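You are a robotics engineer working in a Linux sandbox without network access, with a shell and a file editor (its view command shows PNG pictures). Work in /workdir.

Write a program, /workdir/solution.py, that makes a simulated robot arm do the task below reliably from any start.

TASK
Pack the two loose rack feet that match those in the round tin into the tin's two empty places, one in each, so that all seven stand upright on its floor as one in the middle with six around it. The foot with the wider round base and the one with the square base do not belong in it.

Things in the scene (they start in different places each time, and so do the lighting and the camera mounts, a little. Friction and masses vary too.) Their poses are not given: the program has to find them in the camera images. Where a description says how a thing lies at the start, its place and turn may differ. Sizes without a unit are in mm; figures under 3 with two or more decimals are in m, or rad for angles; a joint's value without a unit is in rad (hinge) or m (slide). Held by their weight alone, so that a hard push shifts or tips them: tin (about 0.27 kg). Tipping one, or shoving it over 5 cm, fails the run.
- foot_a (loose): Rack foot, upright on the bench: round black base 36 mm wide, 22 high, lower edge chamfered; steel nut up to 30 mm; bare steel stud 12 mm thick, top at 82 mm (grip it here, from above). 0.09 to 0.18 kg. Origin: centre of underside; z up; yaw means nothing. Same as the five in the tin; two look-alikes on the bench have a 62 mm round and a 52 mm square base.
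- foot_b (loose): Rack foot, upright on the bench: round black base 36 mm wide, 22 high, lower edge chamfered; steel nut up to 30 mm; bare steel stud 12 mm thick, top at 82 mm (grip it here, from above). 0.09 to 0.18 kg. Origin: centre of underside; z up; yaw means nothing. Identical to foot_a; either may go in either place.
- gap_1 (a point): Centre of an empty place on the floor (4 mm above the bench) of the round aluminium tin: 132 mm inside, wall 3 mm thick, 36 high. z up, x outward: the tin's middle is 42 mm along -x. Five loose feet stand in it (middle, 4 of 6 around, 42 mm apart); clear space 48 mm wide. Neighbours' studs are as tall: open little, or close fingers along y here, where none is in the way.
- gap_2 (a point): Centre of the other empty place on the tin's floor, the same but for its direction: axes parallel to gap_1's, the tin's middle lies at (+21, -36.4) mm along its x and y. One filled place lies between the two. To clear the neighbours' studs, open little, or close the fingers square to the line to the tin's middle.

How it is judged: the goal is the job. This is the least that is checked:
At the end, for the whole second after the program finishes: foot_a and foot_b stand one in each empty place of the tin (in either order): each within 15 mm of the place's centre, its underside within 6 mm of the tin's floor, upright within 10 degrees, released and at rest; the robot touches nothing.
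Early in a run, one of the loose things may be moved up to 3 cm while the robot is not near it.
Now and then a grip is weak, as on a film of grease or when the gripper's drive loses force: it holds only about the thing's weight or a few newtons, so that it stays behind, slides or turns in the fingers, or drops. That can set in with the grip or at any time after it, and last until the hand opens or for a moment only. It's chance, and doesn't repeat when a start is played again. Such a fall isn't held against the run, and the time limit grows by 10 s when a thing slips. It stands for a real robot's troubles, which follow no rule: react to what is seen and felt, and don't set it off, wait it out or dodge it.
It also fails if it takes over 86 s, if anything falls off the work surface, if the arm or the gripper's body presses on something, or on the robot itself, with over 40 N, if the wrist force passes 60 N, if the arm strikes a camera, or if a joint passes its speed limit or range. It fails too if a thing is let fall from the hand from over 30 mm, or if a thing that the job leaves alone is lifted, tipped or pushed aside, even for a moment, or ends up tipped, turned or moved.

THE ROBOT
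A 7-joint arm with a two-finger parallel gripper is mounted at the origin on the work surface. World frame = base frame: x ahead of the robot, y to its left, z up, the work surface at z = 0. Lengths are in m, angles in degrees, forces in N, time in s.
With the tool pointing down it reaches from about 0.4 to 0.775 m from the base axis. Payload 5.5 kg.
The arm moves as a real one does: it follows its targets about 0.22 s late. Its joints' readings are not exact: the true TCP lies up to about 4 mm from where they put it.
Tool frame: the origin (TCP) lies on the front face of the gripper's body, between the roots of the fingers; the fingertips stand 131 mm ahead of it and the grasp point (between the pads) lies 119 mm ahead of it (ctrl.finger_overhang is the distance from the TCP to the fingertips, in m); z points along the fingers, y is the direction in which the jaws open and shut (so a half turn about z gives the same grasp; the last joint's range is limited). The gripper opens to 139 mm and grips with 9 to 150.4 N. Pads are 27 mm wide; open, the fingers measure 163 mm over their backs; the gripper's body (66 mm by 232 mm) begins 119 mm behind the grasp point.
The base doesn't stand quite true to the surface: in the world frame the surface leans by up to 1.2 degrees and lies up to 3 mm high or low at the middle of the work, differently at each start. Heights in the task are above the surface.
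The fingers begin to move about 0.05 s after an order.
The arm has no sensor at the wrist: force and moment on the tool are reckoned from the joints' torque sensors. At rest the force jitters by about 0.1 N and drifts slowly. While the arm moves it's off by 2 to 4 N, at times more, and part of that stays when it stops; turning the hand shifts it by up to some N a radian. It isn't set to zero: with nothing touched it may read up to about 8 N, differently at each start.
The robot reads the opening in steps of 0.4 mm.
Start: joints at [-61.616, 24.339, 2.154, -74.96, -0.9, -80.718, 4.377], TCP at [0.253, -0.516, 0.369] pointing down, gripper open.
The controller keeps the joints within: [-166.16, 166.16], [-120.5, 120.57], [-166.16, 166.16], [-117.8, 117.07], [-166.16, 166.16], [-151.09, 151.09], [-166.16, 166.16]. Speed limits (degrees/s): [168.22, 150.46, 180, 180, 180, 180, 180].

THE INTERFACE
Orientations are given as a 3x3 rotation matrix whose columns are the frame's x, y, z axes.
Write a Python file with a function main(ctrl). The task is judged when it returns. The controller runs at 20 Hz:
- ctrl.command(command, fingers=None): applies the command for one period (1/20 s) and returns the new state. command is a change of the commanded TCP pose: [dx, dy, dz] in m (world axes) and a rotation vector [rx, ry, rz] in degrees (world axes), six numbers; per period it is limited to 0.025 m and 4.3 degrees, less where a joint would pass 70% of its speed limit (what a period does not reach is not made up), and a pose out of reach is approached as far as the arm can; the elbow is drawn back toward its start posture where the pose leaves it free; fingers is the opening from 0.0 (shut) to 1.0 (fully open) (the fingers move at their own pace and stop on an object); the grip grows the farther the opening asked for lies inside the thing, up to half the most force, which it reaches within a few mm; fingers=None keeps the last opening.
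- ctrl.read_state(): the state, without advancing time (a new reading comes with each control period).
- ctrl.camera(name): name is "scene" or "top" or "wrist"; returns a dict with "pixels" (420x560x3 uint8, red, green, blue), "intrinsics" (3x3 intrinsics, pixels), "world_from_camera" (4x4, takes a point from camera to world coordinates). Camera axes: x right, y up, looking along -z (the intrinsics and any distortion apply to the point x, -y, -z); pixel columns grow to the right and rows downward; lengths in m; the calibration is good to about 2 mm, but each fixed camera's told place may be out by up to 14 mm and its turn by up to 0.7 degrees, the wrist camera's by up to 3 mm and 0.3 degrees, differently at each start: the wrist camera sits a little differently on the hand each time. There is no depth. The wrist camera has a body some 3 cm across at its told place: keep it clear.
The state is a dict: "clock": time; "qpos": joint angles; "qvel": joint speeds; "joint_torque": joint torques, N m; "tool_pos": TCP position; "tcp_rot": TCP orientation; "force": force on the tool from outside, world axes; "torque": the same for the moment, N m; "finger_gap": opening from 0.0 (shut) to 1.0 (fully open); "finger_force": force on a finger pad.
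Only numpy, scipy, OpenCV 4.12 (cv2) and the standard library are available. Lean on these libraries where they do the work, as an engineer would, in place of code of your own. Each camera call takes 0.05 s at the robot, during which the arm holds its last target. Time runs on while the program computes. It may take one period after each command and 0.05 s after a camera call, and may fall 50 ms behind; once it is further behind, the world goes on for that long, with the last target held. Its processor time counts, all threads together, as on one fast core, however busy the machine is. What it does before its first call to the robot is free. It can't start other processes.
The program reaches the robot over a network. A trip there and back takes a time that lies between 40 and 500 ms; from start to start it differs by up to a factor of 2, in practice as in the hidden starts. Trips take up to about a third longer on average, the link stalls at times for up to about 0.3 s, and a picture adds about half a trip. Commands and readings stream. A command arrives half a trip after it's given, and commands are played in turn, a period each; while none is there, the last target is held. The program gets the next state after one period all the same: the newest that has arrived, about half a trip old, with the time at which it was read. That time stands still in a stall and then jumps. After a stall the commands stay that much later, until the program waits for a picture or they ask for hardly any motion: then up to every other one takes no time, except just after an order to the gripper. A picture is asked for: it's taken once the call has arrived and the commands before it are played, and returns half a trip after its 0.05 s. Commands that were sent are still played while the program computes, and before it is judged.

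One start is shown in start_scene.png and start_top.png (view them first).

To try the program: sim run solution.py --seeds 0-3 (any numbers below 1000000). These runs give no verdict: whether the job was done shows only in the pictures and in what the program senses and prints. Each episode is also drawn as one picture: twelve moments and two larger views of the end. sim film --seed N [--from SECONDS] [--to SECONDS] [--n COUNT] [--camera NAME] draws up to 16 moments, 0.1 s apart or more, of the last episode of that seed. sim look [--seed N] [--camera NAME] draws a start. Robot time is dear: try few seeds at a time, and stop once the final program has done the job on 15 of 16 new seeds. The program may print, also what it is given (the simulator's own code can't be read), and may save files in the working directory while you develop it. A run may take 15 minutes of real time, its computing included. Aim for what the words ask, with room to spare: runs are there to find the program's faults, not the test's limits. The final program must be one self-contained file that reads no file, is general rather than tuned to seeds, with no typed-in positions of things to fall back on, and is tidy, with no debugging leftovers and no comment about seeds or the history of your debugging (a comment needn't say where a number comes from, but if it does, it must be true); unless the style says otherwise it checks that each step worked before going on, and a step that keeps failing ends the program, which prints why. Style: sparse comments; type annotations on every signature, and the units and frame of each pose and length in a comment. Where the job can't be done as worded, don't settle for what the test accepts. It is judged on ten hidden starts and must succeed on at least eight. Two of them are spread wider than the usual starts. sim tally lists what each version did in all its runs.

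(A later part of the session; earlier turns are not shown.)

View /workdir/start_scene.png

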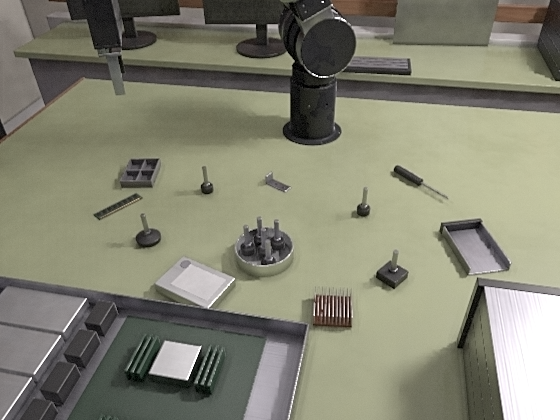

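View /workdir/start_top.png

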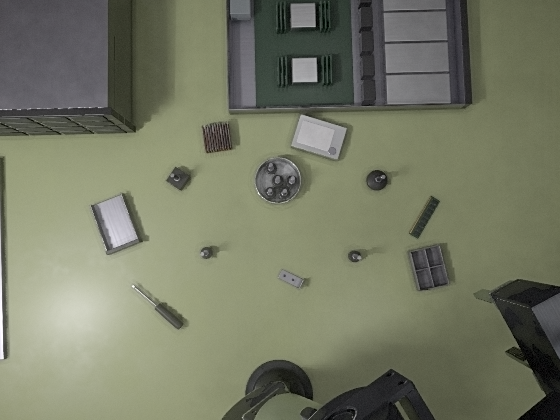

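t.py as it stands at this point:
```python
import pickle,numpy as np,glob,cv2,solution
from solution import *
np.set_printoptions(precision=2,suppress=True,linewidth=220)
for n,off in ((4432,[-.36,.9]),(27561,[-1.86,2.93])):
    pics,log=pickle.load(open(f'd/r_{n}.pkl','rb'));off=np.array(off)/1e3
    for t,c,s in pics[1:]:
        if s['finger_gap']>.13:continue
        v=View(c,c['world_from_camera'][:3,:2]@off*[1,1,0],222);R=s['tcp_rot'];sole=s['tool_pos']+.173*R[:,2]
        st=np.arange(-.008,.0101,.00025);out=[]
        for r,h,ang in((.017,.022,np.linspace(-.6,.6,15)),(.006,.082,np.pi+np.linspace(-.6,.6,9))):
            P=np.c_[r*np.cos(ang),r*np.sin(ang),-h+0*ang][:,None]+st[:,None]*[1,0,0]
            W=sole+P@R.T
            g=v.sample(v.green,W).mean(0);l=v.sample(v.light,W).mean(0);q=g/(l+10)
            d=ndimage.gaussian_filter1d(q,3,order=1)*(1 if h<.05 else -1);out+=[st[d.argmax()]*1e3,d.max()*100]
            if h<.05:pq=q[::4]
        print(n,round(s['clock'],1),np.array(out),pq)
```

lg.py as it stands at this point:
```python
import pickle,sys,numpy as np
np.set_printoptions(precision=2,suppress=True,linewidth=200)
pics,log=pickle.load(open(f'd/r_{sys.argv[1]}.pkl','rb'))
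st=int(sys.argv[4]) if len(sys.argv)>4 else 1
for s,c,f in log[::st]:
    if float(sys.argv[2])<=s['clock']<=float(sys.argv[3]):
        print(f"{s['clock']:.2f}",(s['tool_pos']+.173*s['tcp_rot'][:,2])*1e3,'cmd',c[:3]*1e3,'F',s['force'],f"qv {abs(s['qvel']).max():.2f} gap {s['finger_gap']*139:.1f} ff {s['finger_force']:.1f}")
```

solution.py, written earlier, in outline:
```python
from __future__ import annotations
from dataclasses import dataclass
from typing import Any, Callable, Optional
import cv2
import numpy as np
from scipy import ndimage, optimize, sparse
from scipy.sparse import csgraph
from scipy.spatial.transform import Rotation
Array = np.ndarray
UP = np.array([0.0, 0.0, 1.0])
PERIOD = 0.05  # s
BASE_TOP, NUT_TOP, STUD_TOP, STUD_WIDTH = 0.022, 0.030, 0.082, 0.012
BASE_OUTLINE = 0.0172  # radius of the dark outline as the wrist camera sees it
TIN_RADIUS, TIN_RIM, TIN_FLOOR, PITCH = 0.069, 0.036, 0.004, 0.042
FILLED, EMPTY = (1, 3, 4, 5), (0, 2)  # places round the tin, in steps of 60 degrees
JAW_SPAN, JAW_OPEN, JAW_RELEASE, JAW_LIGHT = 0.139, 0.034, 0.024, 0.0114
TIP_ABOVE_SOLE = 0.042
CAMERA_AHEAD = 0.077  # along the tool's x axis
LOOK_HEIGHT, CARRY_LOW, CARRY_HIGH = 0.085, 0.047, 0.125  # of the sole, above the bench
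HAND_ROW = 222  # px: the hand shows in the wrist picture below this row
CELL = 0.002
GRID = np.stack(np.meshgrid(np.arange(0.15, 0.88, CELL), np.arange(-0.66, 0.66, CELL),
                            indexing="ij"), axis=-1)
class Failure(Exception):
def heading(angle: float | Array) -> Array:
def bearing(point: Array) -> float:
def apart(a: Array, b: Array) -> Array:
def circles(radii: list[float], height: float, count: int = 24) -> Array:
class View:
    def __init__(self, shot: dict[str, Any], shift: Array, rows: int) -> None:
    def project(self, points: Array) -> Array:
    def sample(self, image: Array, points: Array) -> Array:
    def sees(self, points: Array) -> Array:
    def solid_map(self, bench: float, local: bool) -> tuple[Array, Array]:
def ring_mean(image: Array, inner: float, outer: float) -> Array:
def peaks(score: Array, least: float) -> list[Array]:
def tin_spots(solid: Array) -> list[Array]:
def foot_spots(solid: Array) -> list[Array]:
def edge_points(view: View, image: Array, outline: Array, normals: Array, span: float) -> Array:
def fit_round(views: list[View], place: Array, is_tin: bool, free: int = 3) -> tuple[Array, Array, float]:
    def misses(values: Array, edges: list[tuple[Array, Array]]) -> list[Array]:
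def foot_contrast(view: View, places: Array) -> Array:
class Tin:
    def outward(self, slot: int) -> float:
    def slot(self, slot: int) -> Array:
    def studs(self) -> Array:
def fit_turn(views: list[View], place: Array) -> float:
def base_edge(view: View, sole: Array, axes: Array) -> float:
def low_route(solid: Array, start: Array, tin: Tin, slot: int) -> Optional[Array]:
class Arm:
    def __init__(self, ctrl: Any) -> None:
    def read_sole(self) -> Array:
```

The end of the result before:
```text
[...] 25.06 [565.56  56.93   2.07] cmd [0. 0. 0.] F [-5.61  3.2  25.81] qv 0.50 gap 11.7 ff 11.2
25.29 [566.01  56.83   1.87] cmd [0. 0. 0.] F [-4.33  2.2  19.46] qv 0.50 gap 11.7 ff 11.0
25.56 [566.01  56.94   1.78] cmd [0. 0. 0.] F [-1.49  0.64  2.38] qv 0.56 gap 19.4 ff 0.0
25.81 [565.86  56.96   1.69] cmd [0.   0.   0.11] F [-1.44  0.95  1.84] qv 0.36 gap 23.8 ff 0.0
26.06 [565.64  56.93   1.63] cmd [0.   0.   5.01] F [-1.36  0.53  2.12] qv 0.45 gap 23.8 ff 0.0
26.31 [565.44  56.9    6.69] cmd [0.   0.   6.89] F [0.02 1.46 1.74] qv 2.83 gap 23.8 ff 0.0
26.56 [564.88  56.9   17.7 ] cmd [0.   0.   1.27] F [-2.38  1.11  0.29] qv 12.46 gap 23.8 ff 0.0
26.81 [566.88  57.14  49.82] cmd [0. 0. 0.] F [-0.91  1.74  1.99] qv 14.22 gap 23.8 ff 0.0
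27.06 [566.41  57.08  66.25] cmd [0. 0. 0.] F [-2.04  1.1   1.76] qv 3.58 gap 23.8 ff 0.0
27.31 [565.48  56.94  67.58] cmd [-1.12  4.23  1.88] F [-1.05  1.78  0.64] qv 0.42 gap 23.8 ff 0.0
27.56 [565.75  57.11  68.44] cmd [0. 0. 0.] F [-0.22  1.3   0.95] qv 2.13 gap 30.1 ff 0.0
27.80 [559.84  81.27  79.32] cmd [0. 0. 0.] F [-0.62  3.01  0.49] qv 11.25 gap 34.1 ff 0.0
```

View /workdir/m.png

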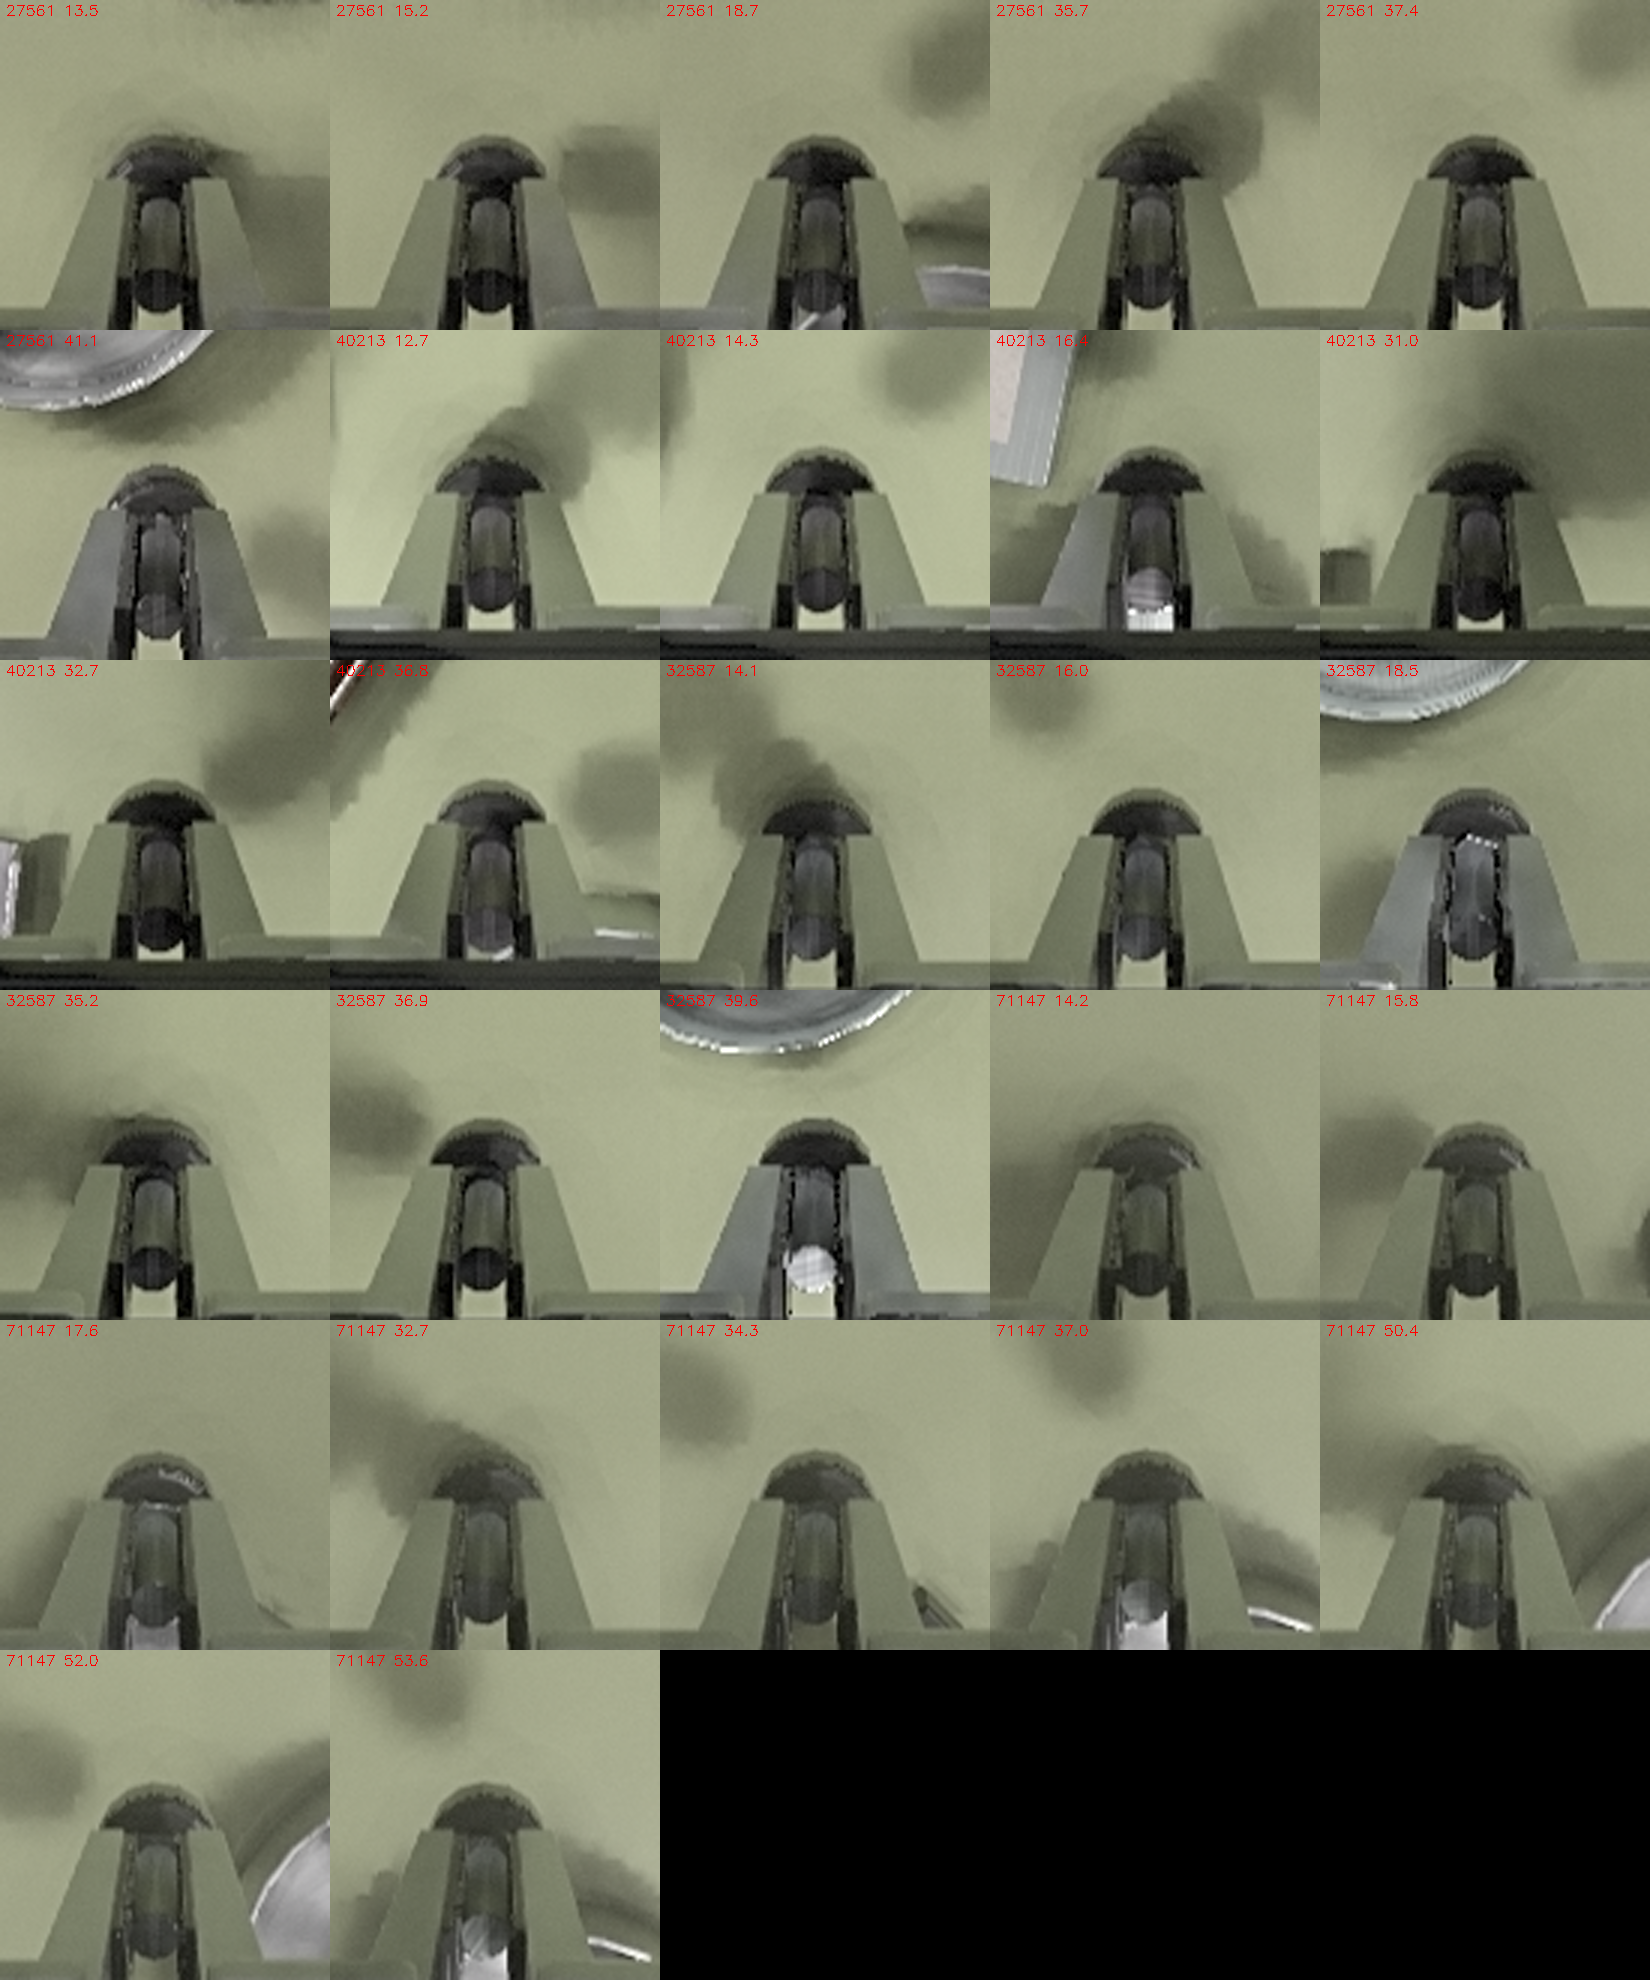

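```bash
cd /workdir; cat > t.py <<'E'
import pickle,numpy as np,glob,cv2,solution
from solution import *
np.set_printoptions(precision=2,suppress=True,linewidth=220)
ims=[]
for n,off,pl,turn in ((4432,[-.36,.9],[601.33,21.3,-.64],29),(27561,[-1.88,2.97],[496.82,-65.64,-3.66],213),(40213,[-1.82,-1.48],[643.71,-43.65,-3.74],282.5),(32587,[-.44,1.69],[574.37,15.97,-1.16],103.5),(71147,[-.57,2.63],[443.07,36.32,3.23],305)):
    pics,log=pickle.load(open(f'd/r_{n}.pkl','rb'));off=np.array(off)/1e3;tin=Tin(np.array(pl)/1e3,np.radians(turn));o=[]
    for t,c,s in pics[1:]:
        v=View(c,c['world_from_camera'][:3,:2]@off*[1,1,0],222);R=s['tcp_rot'];sole=s['tool_pos']+.173*R[:,2]
        if s['finger_gap']<.13:
            st=np.arange(-.008,.0101,.0001);ang=np.linspace(-.6,.6,15)
            P=np.c_[.0172*np.cos(ang),.0172*np.sin(ang),-.004+0*ang][:,None]+st[:,None]*[1,0,0]
            l=v.sample(v.light,sole+P@R.T).mean(0);d=ndimage.gaussian_filter1d(l,6,order=1)
            pk=np.nonzero((d==ndimage.maximum_filter1d(d,11))&(d>.5*d.max()))[0]
            o.append((round(s['clock']),round(st[d.argmax()]*1e3,1),round(st[pk[-1]]*1e3,1)))
        elif apart(v.eye,tin.place)<.04:
            L=np.log(v.light+10);nud=circles([0,.002,.004,.006],0,12);C=tin.studs()[:,None]+nud
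            f=lambda r,h:v.sample(L,C[...,None,:]+circles([r],h))
            A=np.median(f(.0075,.030)-f(.013,.022),-1).max(1)
            A2=np.percentile(f(.0075,.030)-f(.013,.022),30,axis=-1).max(1)
            B=np.median(abs(f(.0045,.082)-f(.0075,.082)),-1).max(1)
            G=np.hypot(cv2.Sobel(L,-1,1,0),cv2.Sobel(L,-1,0,1))/8
            E=v.sample(G,tin.studs()[:,None]+circles([.003,.006,.009,.012],.03)).mean(-1)*10
            print(n,A,A2,B,E)
            if s['clock']>20:
                u=v.project(tin.place+.03*UP).round().astype(int)-75
                i=cv2.resize(c['pixels'][u[1]:u[1]+150,u[0]:u[0]+150,::-1],None,fx=3,fy=3,interpolation=cv2.INTER_CUBIC)
                for q in tin.studs():
                    for w in (v.project(q+circles([.006],.082,10))-u+.5)*3-.5:cv2.circle(i,tuple(w.round().astype(int)),1,(0,0,255),-1)
                ims.append(i)
    print([tuple(map(float,x)) for x in o])
while len(ims)%4:ims.append(0*ims[0])
cv2.imwrite('m.png',np.vstack([np.hstack(ims[k:k+4]) for k in range(0,len(ims),4)]))
E
python3 t.py; python3 lg.py 71147 18 23 3
```

View /workdir/m.png

```text
4432 [0.8  0.05 0.67 0.12 0.77 0.78 0.83] [0.74 0.04 0.47 0.05 0.73 0.73 0.7 ] [0.65 0.11 0.55 0.07 0.69 0.85 0.74] [1.79 0.4  1.48 0.2  1.44 1.42 1.64]
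4432 [0.86 0.06 0.75 0.12 0.79 0.8  0.8 ] [0.77 0.03 0.46 0.08 0.67 0.62 0.73] [0.78 0.08 0.9  0.12 0.42 0.97 0.73] [1.87 0.34 1.57 0.18 1.63 1.46 1.73]
4432 [0.89 0.73 0.71 0.13 0.82 0.77 0.84] [0.81 0.67 0.62 0.05 0.72 0.7  0.76] [0.85 0.8  0.76 0.1  0.61 0.94 0.87] [1.85 1.7  1.71 0.2  1.78 1.52 1.65]
4432 [0.82 0.66 0.61 0.82 0.85 0.83 0.77] [0.73 0.62 0.41 0.61 0.72 0.71 0.64] [0.67 0.87 0.8  0.82 0.84 0.83 0.81] [1.53 1.92 1.73 1.69 1.5  1.55 1.68]
[(20.0, 0.3, 0.3), (22.0, -0.0, -0.0), (26.0, -0.0, -0.0), (30.0, 8.9, 8.9), (33.0, 1.5, 1.5), (45.0, -0.1, -0.1), (46.0, -0.4, -0.4), (51.0, -0.2, -0.2), (55.0, -0.6, -0.6), (58.0, 2.7, 2.7)]
27561 [0.75 0.14 0.85 0.1  0.67 0.67 0.66] [0.67 0.09 0.77 0.05 0.57 0.53 0.41] [0.72 0.11 0.99 0.08 0.49 0.54 0.56] [1.56 0.26 1.52 0.22 1.46 1.72 1.46]
27561 [1.07 0.14 0.85 0.12 0.73 0.71 0.66] [0.72 0.08 0.79 0.04 0.64 0.51 0.54] [0.85 0.11 0.98 0.07 0.54 0.84 0.61] [1.99 0.32 1.7  0.24 1.71 1.74 1.75]
27561 [0.76 0.14 0.87 0.75 0.72 0.65 0.65] [0.73 0.09 0.81 0.67 0.53 0.41 0.59] [0.73 0.11 0.78 0.57 0.55 0.7  0.52] [1.63 0.28 1.47 1.37 1.47 1.64 1.42]
27561 [1.02 0.79 0.95 0.84 0.7  0.6  0.66] [0.81 0.71 0.81 0.8  0.59 0.46 0.52] [0.91 0.49 1.06 0.8  0.75 0.69 0.6 ] [1.72 1.67 1.73 1.5  1.61 1.45 1.42]
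[(14.0, -0.3, -0.3), (15.0, -0.8, -0.8), (19.0, -0.8, -0.8), (36.0, 2.6, 2.6), (37.0, -0.8, -0.8), (41.0, -1.0, -1.0)]
40213 [0.62 0.1  0.61 0.11 0.57 0.58 0.83] [0.48 0.08 0.52 0.05 0.44 0.47 0.6 ] [0.49 0.09 0.62 0.17 0.34 0.54 0.62] [1.18 0.18 1.25 0.23 1.18 1.44 1.58]
40213 [0.68 0.18 0.65 0.12 0.63 0.52 0.62] [0.53 0.13 0.59 0.08 0.46 0.42 0.45] [0.55 0.09 0.66 0.22 0.67 0.5  0.48] [1.43 0.26 1.25 0.25 1.42 1.59 1.44]
40213 [0.65 0.56 0.6  0.09 0.57 0.6  0.77] [0.6  0.51 0.49 0.05 0.48 0.51 0.65] [0.5  0.42 0.67 0.15 0.42 0.5  0.59] [1.26 1.12 1.56 0.25 1.31 1.28 1.44]
40213 [0.67 0.71 0.79 0.63 0.59 0.54 0.59] [0.53 0.58 0.64 0.52 0.5  0.31 0.42] [0.56 0.69 0.94 0.65 0.58 0.46 0.49] [1.39 1.16 1.32 1.54 1.43 1.38 1.42]
[(13.0, -2.4, 6.3), (14.0, -2.4, 0.5), (16.0, -2.6, 0.7), (31.0, -4.0, -0.0), (33.0, -3.9, -0.3), (37.0, -0.2, -0.2)]
32587 [0.84 0.04 0.86 0.06 0.89 0.84 0.68] [ 0.8  -0.01  0.69  0.04  0.8   0.69  0.57] [0.78 0.09 0.91 0.09 0.93 0.8  0.6 ] [1.8  0.23 1.5  0.18 1.85 1.76 1.59]
32587 [0.81 0.07 0.63 0.05 0.79 0.78 0.81] [0.76 0.02 0.54 0.01 0.65 0.7  0.77] [0.76 0.08 0.49 0.09 0.43 0.8  0.91] [1.82 0.16 1.41 0.29 1.81 1.62 1.97]
32587 [0.89 0.71 0.85 0.05 0.89 0.73 0.76] [0.75 0.65 0.75 0.03 0.77 0.65 0.65] [0.62 0.58 0.9  0.08 0.88 0.52 0.63] [1.5  1.27 1.66 0.19 1.56 1.46 1.67]
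32587 [0.9  0.71 0.69 0.81 0.81 0.81 0.77] [0.83 0.61 0.48 0.63 0.7  0.73 0.61] [0.59 0.41 0.46 0.66 0.71 0.83 0.74] [1.6  1.16 1.38 1.59 1.7  1.52 1.84]
[(14.0, -3.3, 7.2), (16.0, 0.3, 0.3), (19.0, 0.4, 0.4), (35.0, 0.2, 2.8), (37.0, 0.2, 0.2), (40.0, 0.1, 0.1)]
71147 [0.64 0.09 0.58 0.13 0.56 0.59 0.57] [0.59 0.05 0.54 0.08 0.5  0.53 0.5 ] [0.54 0.22 0.47 0.06 0.54 0.67 0.49] [1.17 0.37 1.12 0.19 1.17 1.2  1.19]
71147 [0.63 0.07 0.52 0.11 0.54 0.47 0.45] [0.58 0.04 0.49 0.08 0.49 0.36 0.32] [0.71 0.14 0.45 0.07 0.35 0.44 0.54] [1.2  0.31 0.88 0.19 1.16 1.18 1.14]
71147 [0.77 0.66 0.56 0.11 0.57 0.59 0.6 ] [0.58 0.54 0.43 0.08 0.53 0.54 0.52] [0.58 0.78 0.57 0.07 0.58 0.59 0.46] [1.25 1.35 1.13 0.19 1.15 1.15 1.26]
71147 [0.56 0.57 0.59 0.51 0.59 0.54 0.52] [0.46 0.49 0.53 0.44 0.47 0.28 0.37] [0.59 0.49 0.55 0.57 0.31 0.16 0.45] [1.05 1.25 1.19 1.14 1.12 1.1  1.21]
[(14.0, 0.1, 0.1), (16.0, -0.1, -0.1), (18.0, -0.2, -0.2), (33.0, 0.5, 6.7), (34.0, 0.5, 0.5), (37.0, 0.8, 0.8), (50.0, -0.6, 3.1), (52.0, -0.4, -0.4), (54.0, -0.1, -0.1)]
18.12 [490.98 -55.26  50.36] cmd [-2.24  5.16  0.  ] F [ 1.17 -1.17  0.59] qv 7.42 gap 11.4 ff 32.4
18.27 [486.27 -43.09  50.6 ] cmd [-2.09  4.81  0.  ] F [ 2.51 -2.34  0.09] qv 11.27 gap 11.4 ff 32.4
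18.41 [480.69 -28.66  50.92] cmd [-1.12  2.58  0.  ] F [ 1.62 -0.71  1.37] qv 12.66 gap 11.4 ff 32.4
18.57 [474.23 -13.24  50.99] cmd [-0.15  0.35  0.  ] F [ 0.9  -1.34 -0.28] qv 11.05 gap 11.4 ff 32.4
18.72 [469.92  -3.26  50.99] cmd [0. 0. 0.] F [ 0.78 -0.56 -0.58] qv 6.20 gap 11.4 ff 32.4
18.86 [468.1    0.2   50.78] cmd [0. 0. 0.] F [ 1.09 -0.46 -0.6 ] qv 2.33 gap 11.4 ff 32.4
19.01 [467.41   0.76  50.49] cmd [0. 0. 0.] F [0.61 0.11 0.03] qv 0.79 gap 11.4 ff 32.4
19.17 [467.28   1.36  50.5 ] cmd [0. 0. 0.] F [ 0.79 -0.1  -0.23] qv 0.61 gap 11.4 ff 32.4
19.32 [467.3    1.9   50.55] cmd [0. 0. 0.] F [0.51 0.17 0.17] qv 0.87 gap 11.7 ff 13.2
19.47 [467.16   2.44  50.32] cmd [0. 0. 0.] F [0.97 0.34 0.65] qv 0.65 gap 11.7 ff 10.6
19.62 [467.12   2.48  50.23] cmd [ 0.    0.   -0.37] F [1.29 0.25 0.52] qv 0.44 gap 11.7 ff 10.6
19.77 [467.15   2.41  50.22] cmd [ 0.    0.   -1.47] F [ 1.14 -0.07  0.49] qv 0.51 gap 11.7 ff 10.6
19.92 [467.39   2.46  49.74] cmd [ 0.    0.   -2.14] F [1.86 0.31 0.72] qv 1.73 gap 11.7 ff 10.6
20.07 [468.     2.41  47.6 ] cmd [ 0.    0.   -2.17] F [ 2.25 -0.26  1.09] qv 4.09 gap 11.7 ff 10.6
20.22 [467.54   2.02  41.69] cmd [ 0.    0.   -2.17] F [0.81 0.19 0.36] qv 5.61 gap 11.7 ff 10.6
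20.37 [467.07   2.19  34.84] cmd [ 0.    0.   -2.17] F [ 1.02 -0.56  0.35] qv 6.15 gap 11.7 ff 10.6
20.52 [467.09   2.3   28.42] cmd [ 0.   0.  -1.8] F [ 1.44 -0.53  0.37] qv 6.16 gap 11.7 ff 10.6
20.68 [467.13   2.38  21.7 ] cmd [ 0.   0.  -0.7] F [ 1.41 -0.63  1.51] qv 6.06 gap 11.7 ff 10.6
20.82 [466.98   2.38  15.95] cmd [ 0.    0.   -0.03] F [ 0.16 -0.3   0.28] qv 4.34 gap 11.7 ff 10.6
20.97 [466.9    2.37  12.7 ] cmd [0. 0. 0.] F [ 1.5  -0.2   0.77] qv 2.12 gap 11.7 ff 10.6
21.12 [467.14   2.41  11.7 ] cmd [0. 0. 0.] F [0.58 0.16 0.81] qv 0.61 gap 11.7 ff 10.6
21.27 [467.3    2.47  11.55] cmd [ 0.    0.   -0.02] F [ 0.58 -0.18  1.15] qv 0.25 gap 11.7 ff 10.6
21.42 [467.27   2.54  11.46] cmd [ 0.    0.   -0.15] F [ 0.43 -0.4   0.98] qv 0.11 gap 11.7 ff 10.6
21.57 [467.17   2.56  11.23] cmd [ 0.    0.   -0.27] F [ 0.65 -0.34  1.26] qv 0.18 gap 11.7 ff 10.6
21.72 [467.14   2.59  10.88] cmd [ 0.    0.   -0.29] F [ 0.85 -0.01  1.01] qv 0.44 gap 11.7 ff 10.6
21.88 [467.14   2.59  10.23] cmd [ 0.    0.   -0.29] F [0.39 0.39 1.1 ] qv 0.73 gap 11.7 ff 10.6
22.02 [467.11   2.54   9.39] cmd [ 0.    0.   -0.29] F [-0.3  -0.2   1.01] qv 0.81 gap 11.7 ff 10.6
22.16 [467.11   2.5    8.63] cmd [ 0.    0.   -0.29] F [0.16 0.09 0.95] qv 0.83 gap 11.7 ff 10.6
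22.32 [467.38   2.53   7.99] cmd [0.12 0.58 2.1 ] F [-1.05  2.   16.78] qv 0.15 gap 11.7 ff 10.7
22.47 [467.65   2.48   7.82] cmd [0. 0. 0.] F [-4.12  1.03 23.8 ] qv 0.24 gap 11.7 ff 10.8
22.62 [467.65   2.44   7.8 ] cmd [0. 0. 0.] F [-4.14  1.22 23.52] qv 0.36 gap 11.7 ff 10.8
22.77 [467.53   2.47   7.78] cmd [0. 0. 0.] F [-3.29  1.52 22.98] qv 0.15 gap 11.7 ff 10.8
22.92 [467.47   2.75   7.67] cmd [0. 0. 0.] F [ 0.32 -0.43  0.33] qv 0.16 gap 22.7 ff 0.0
```

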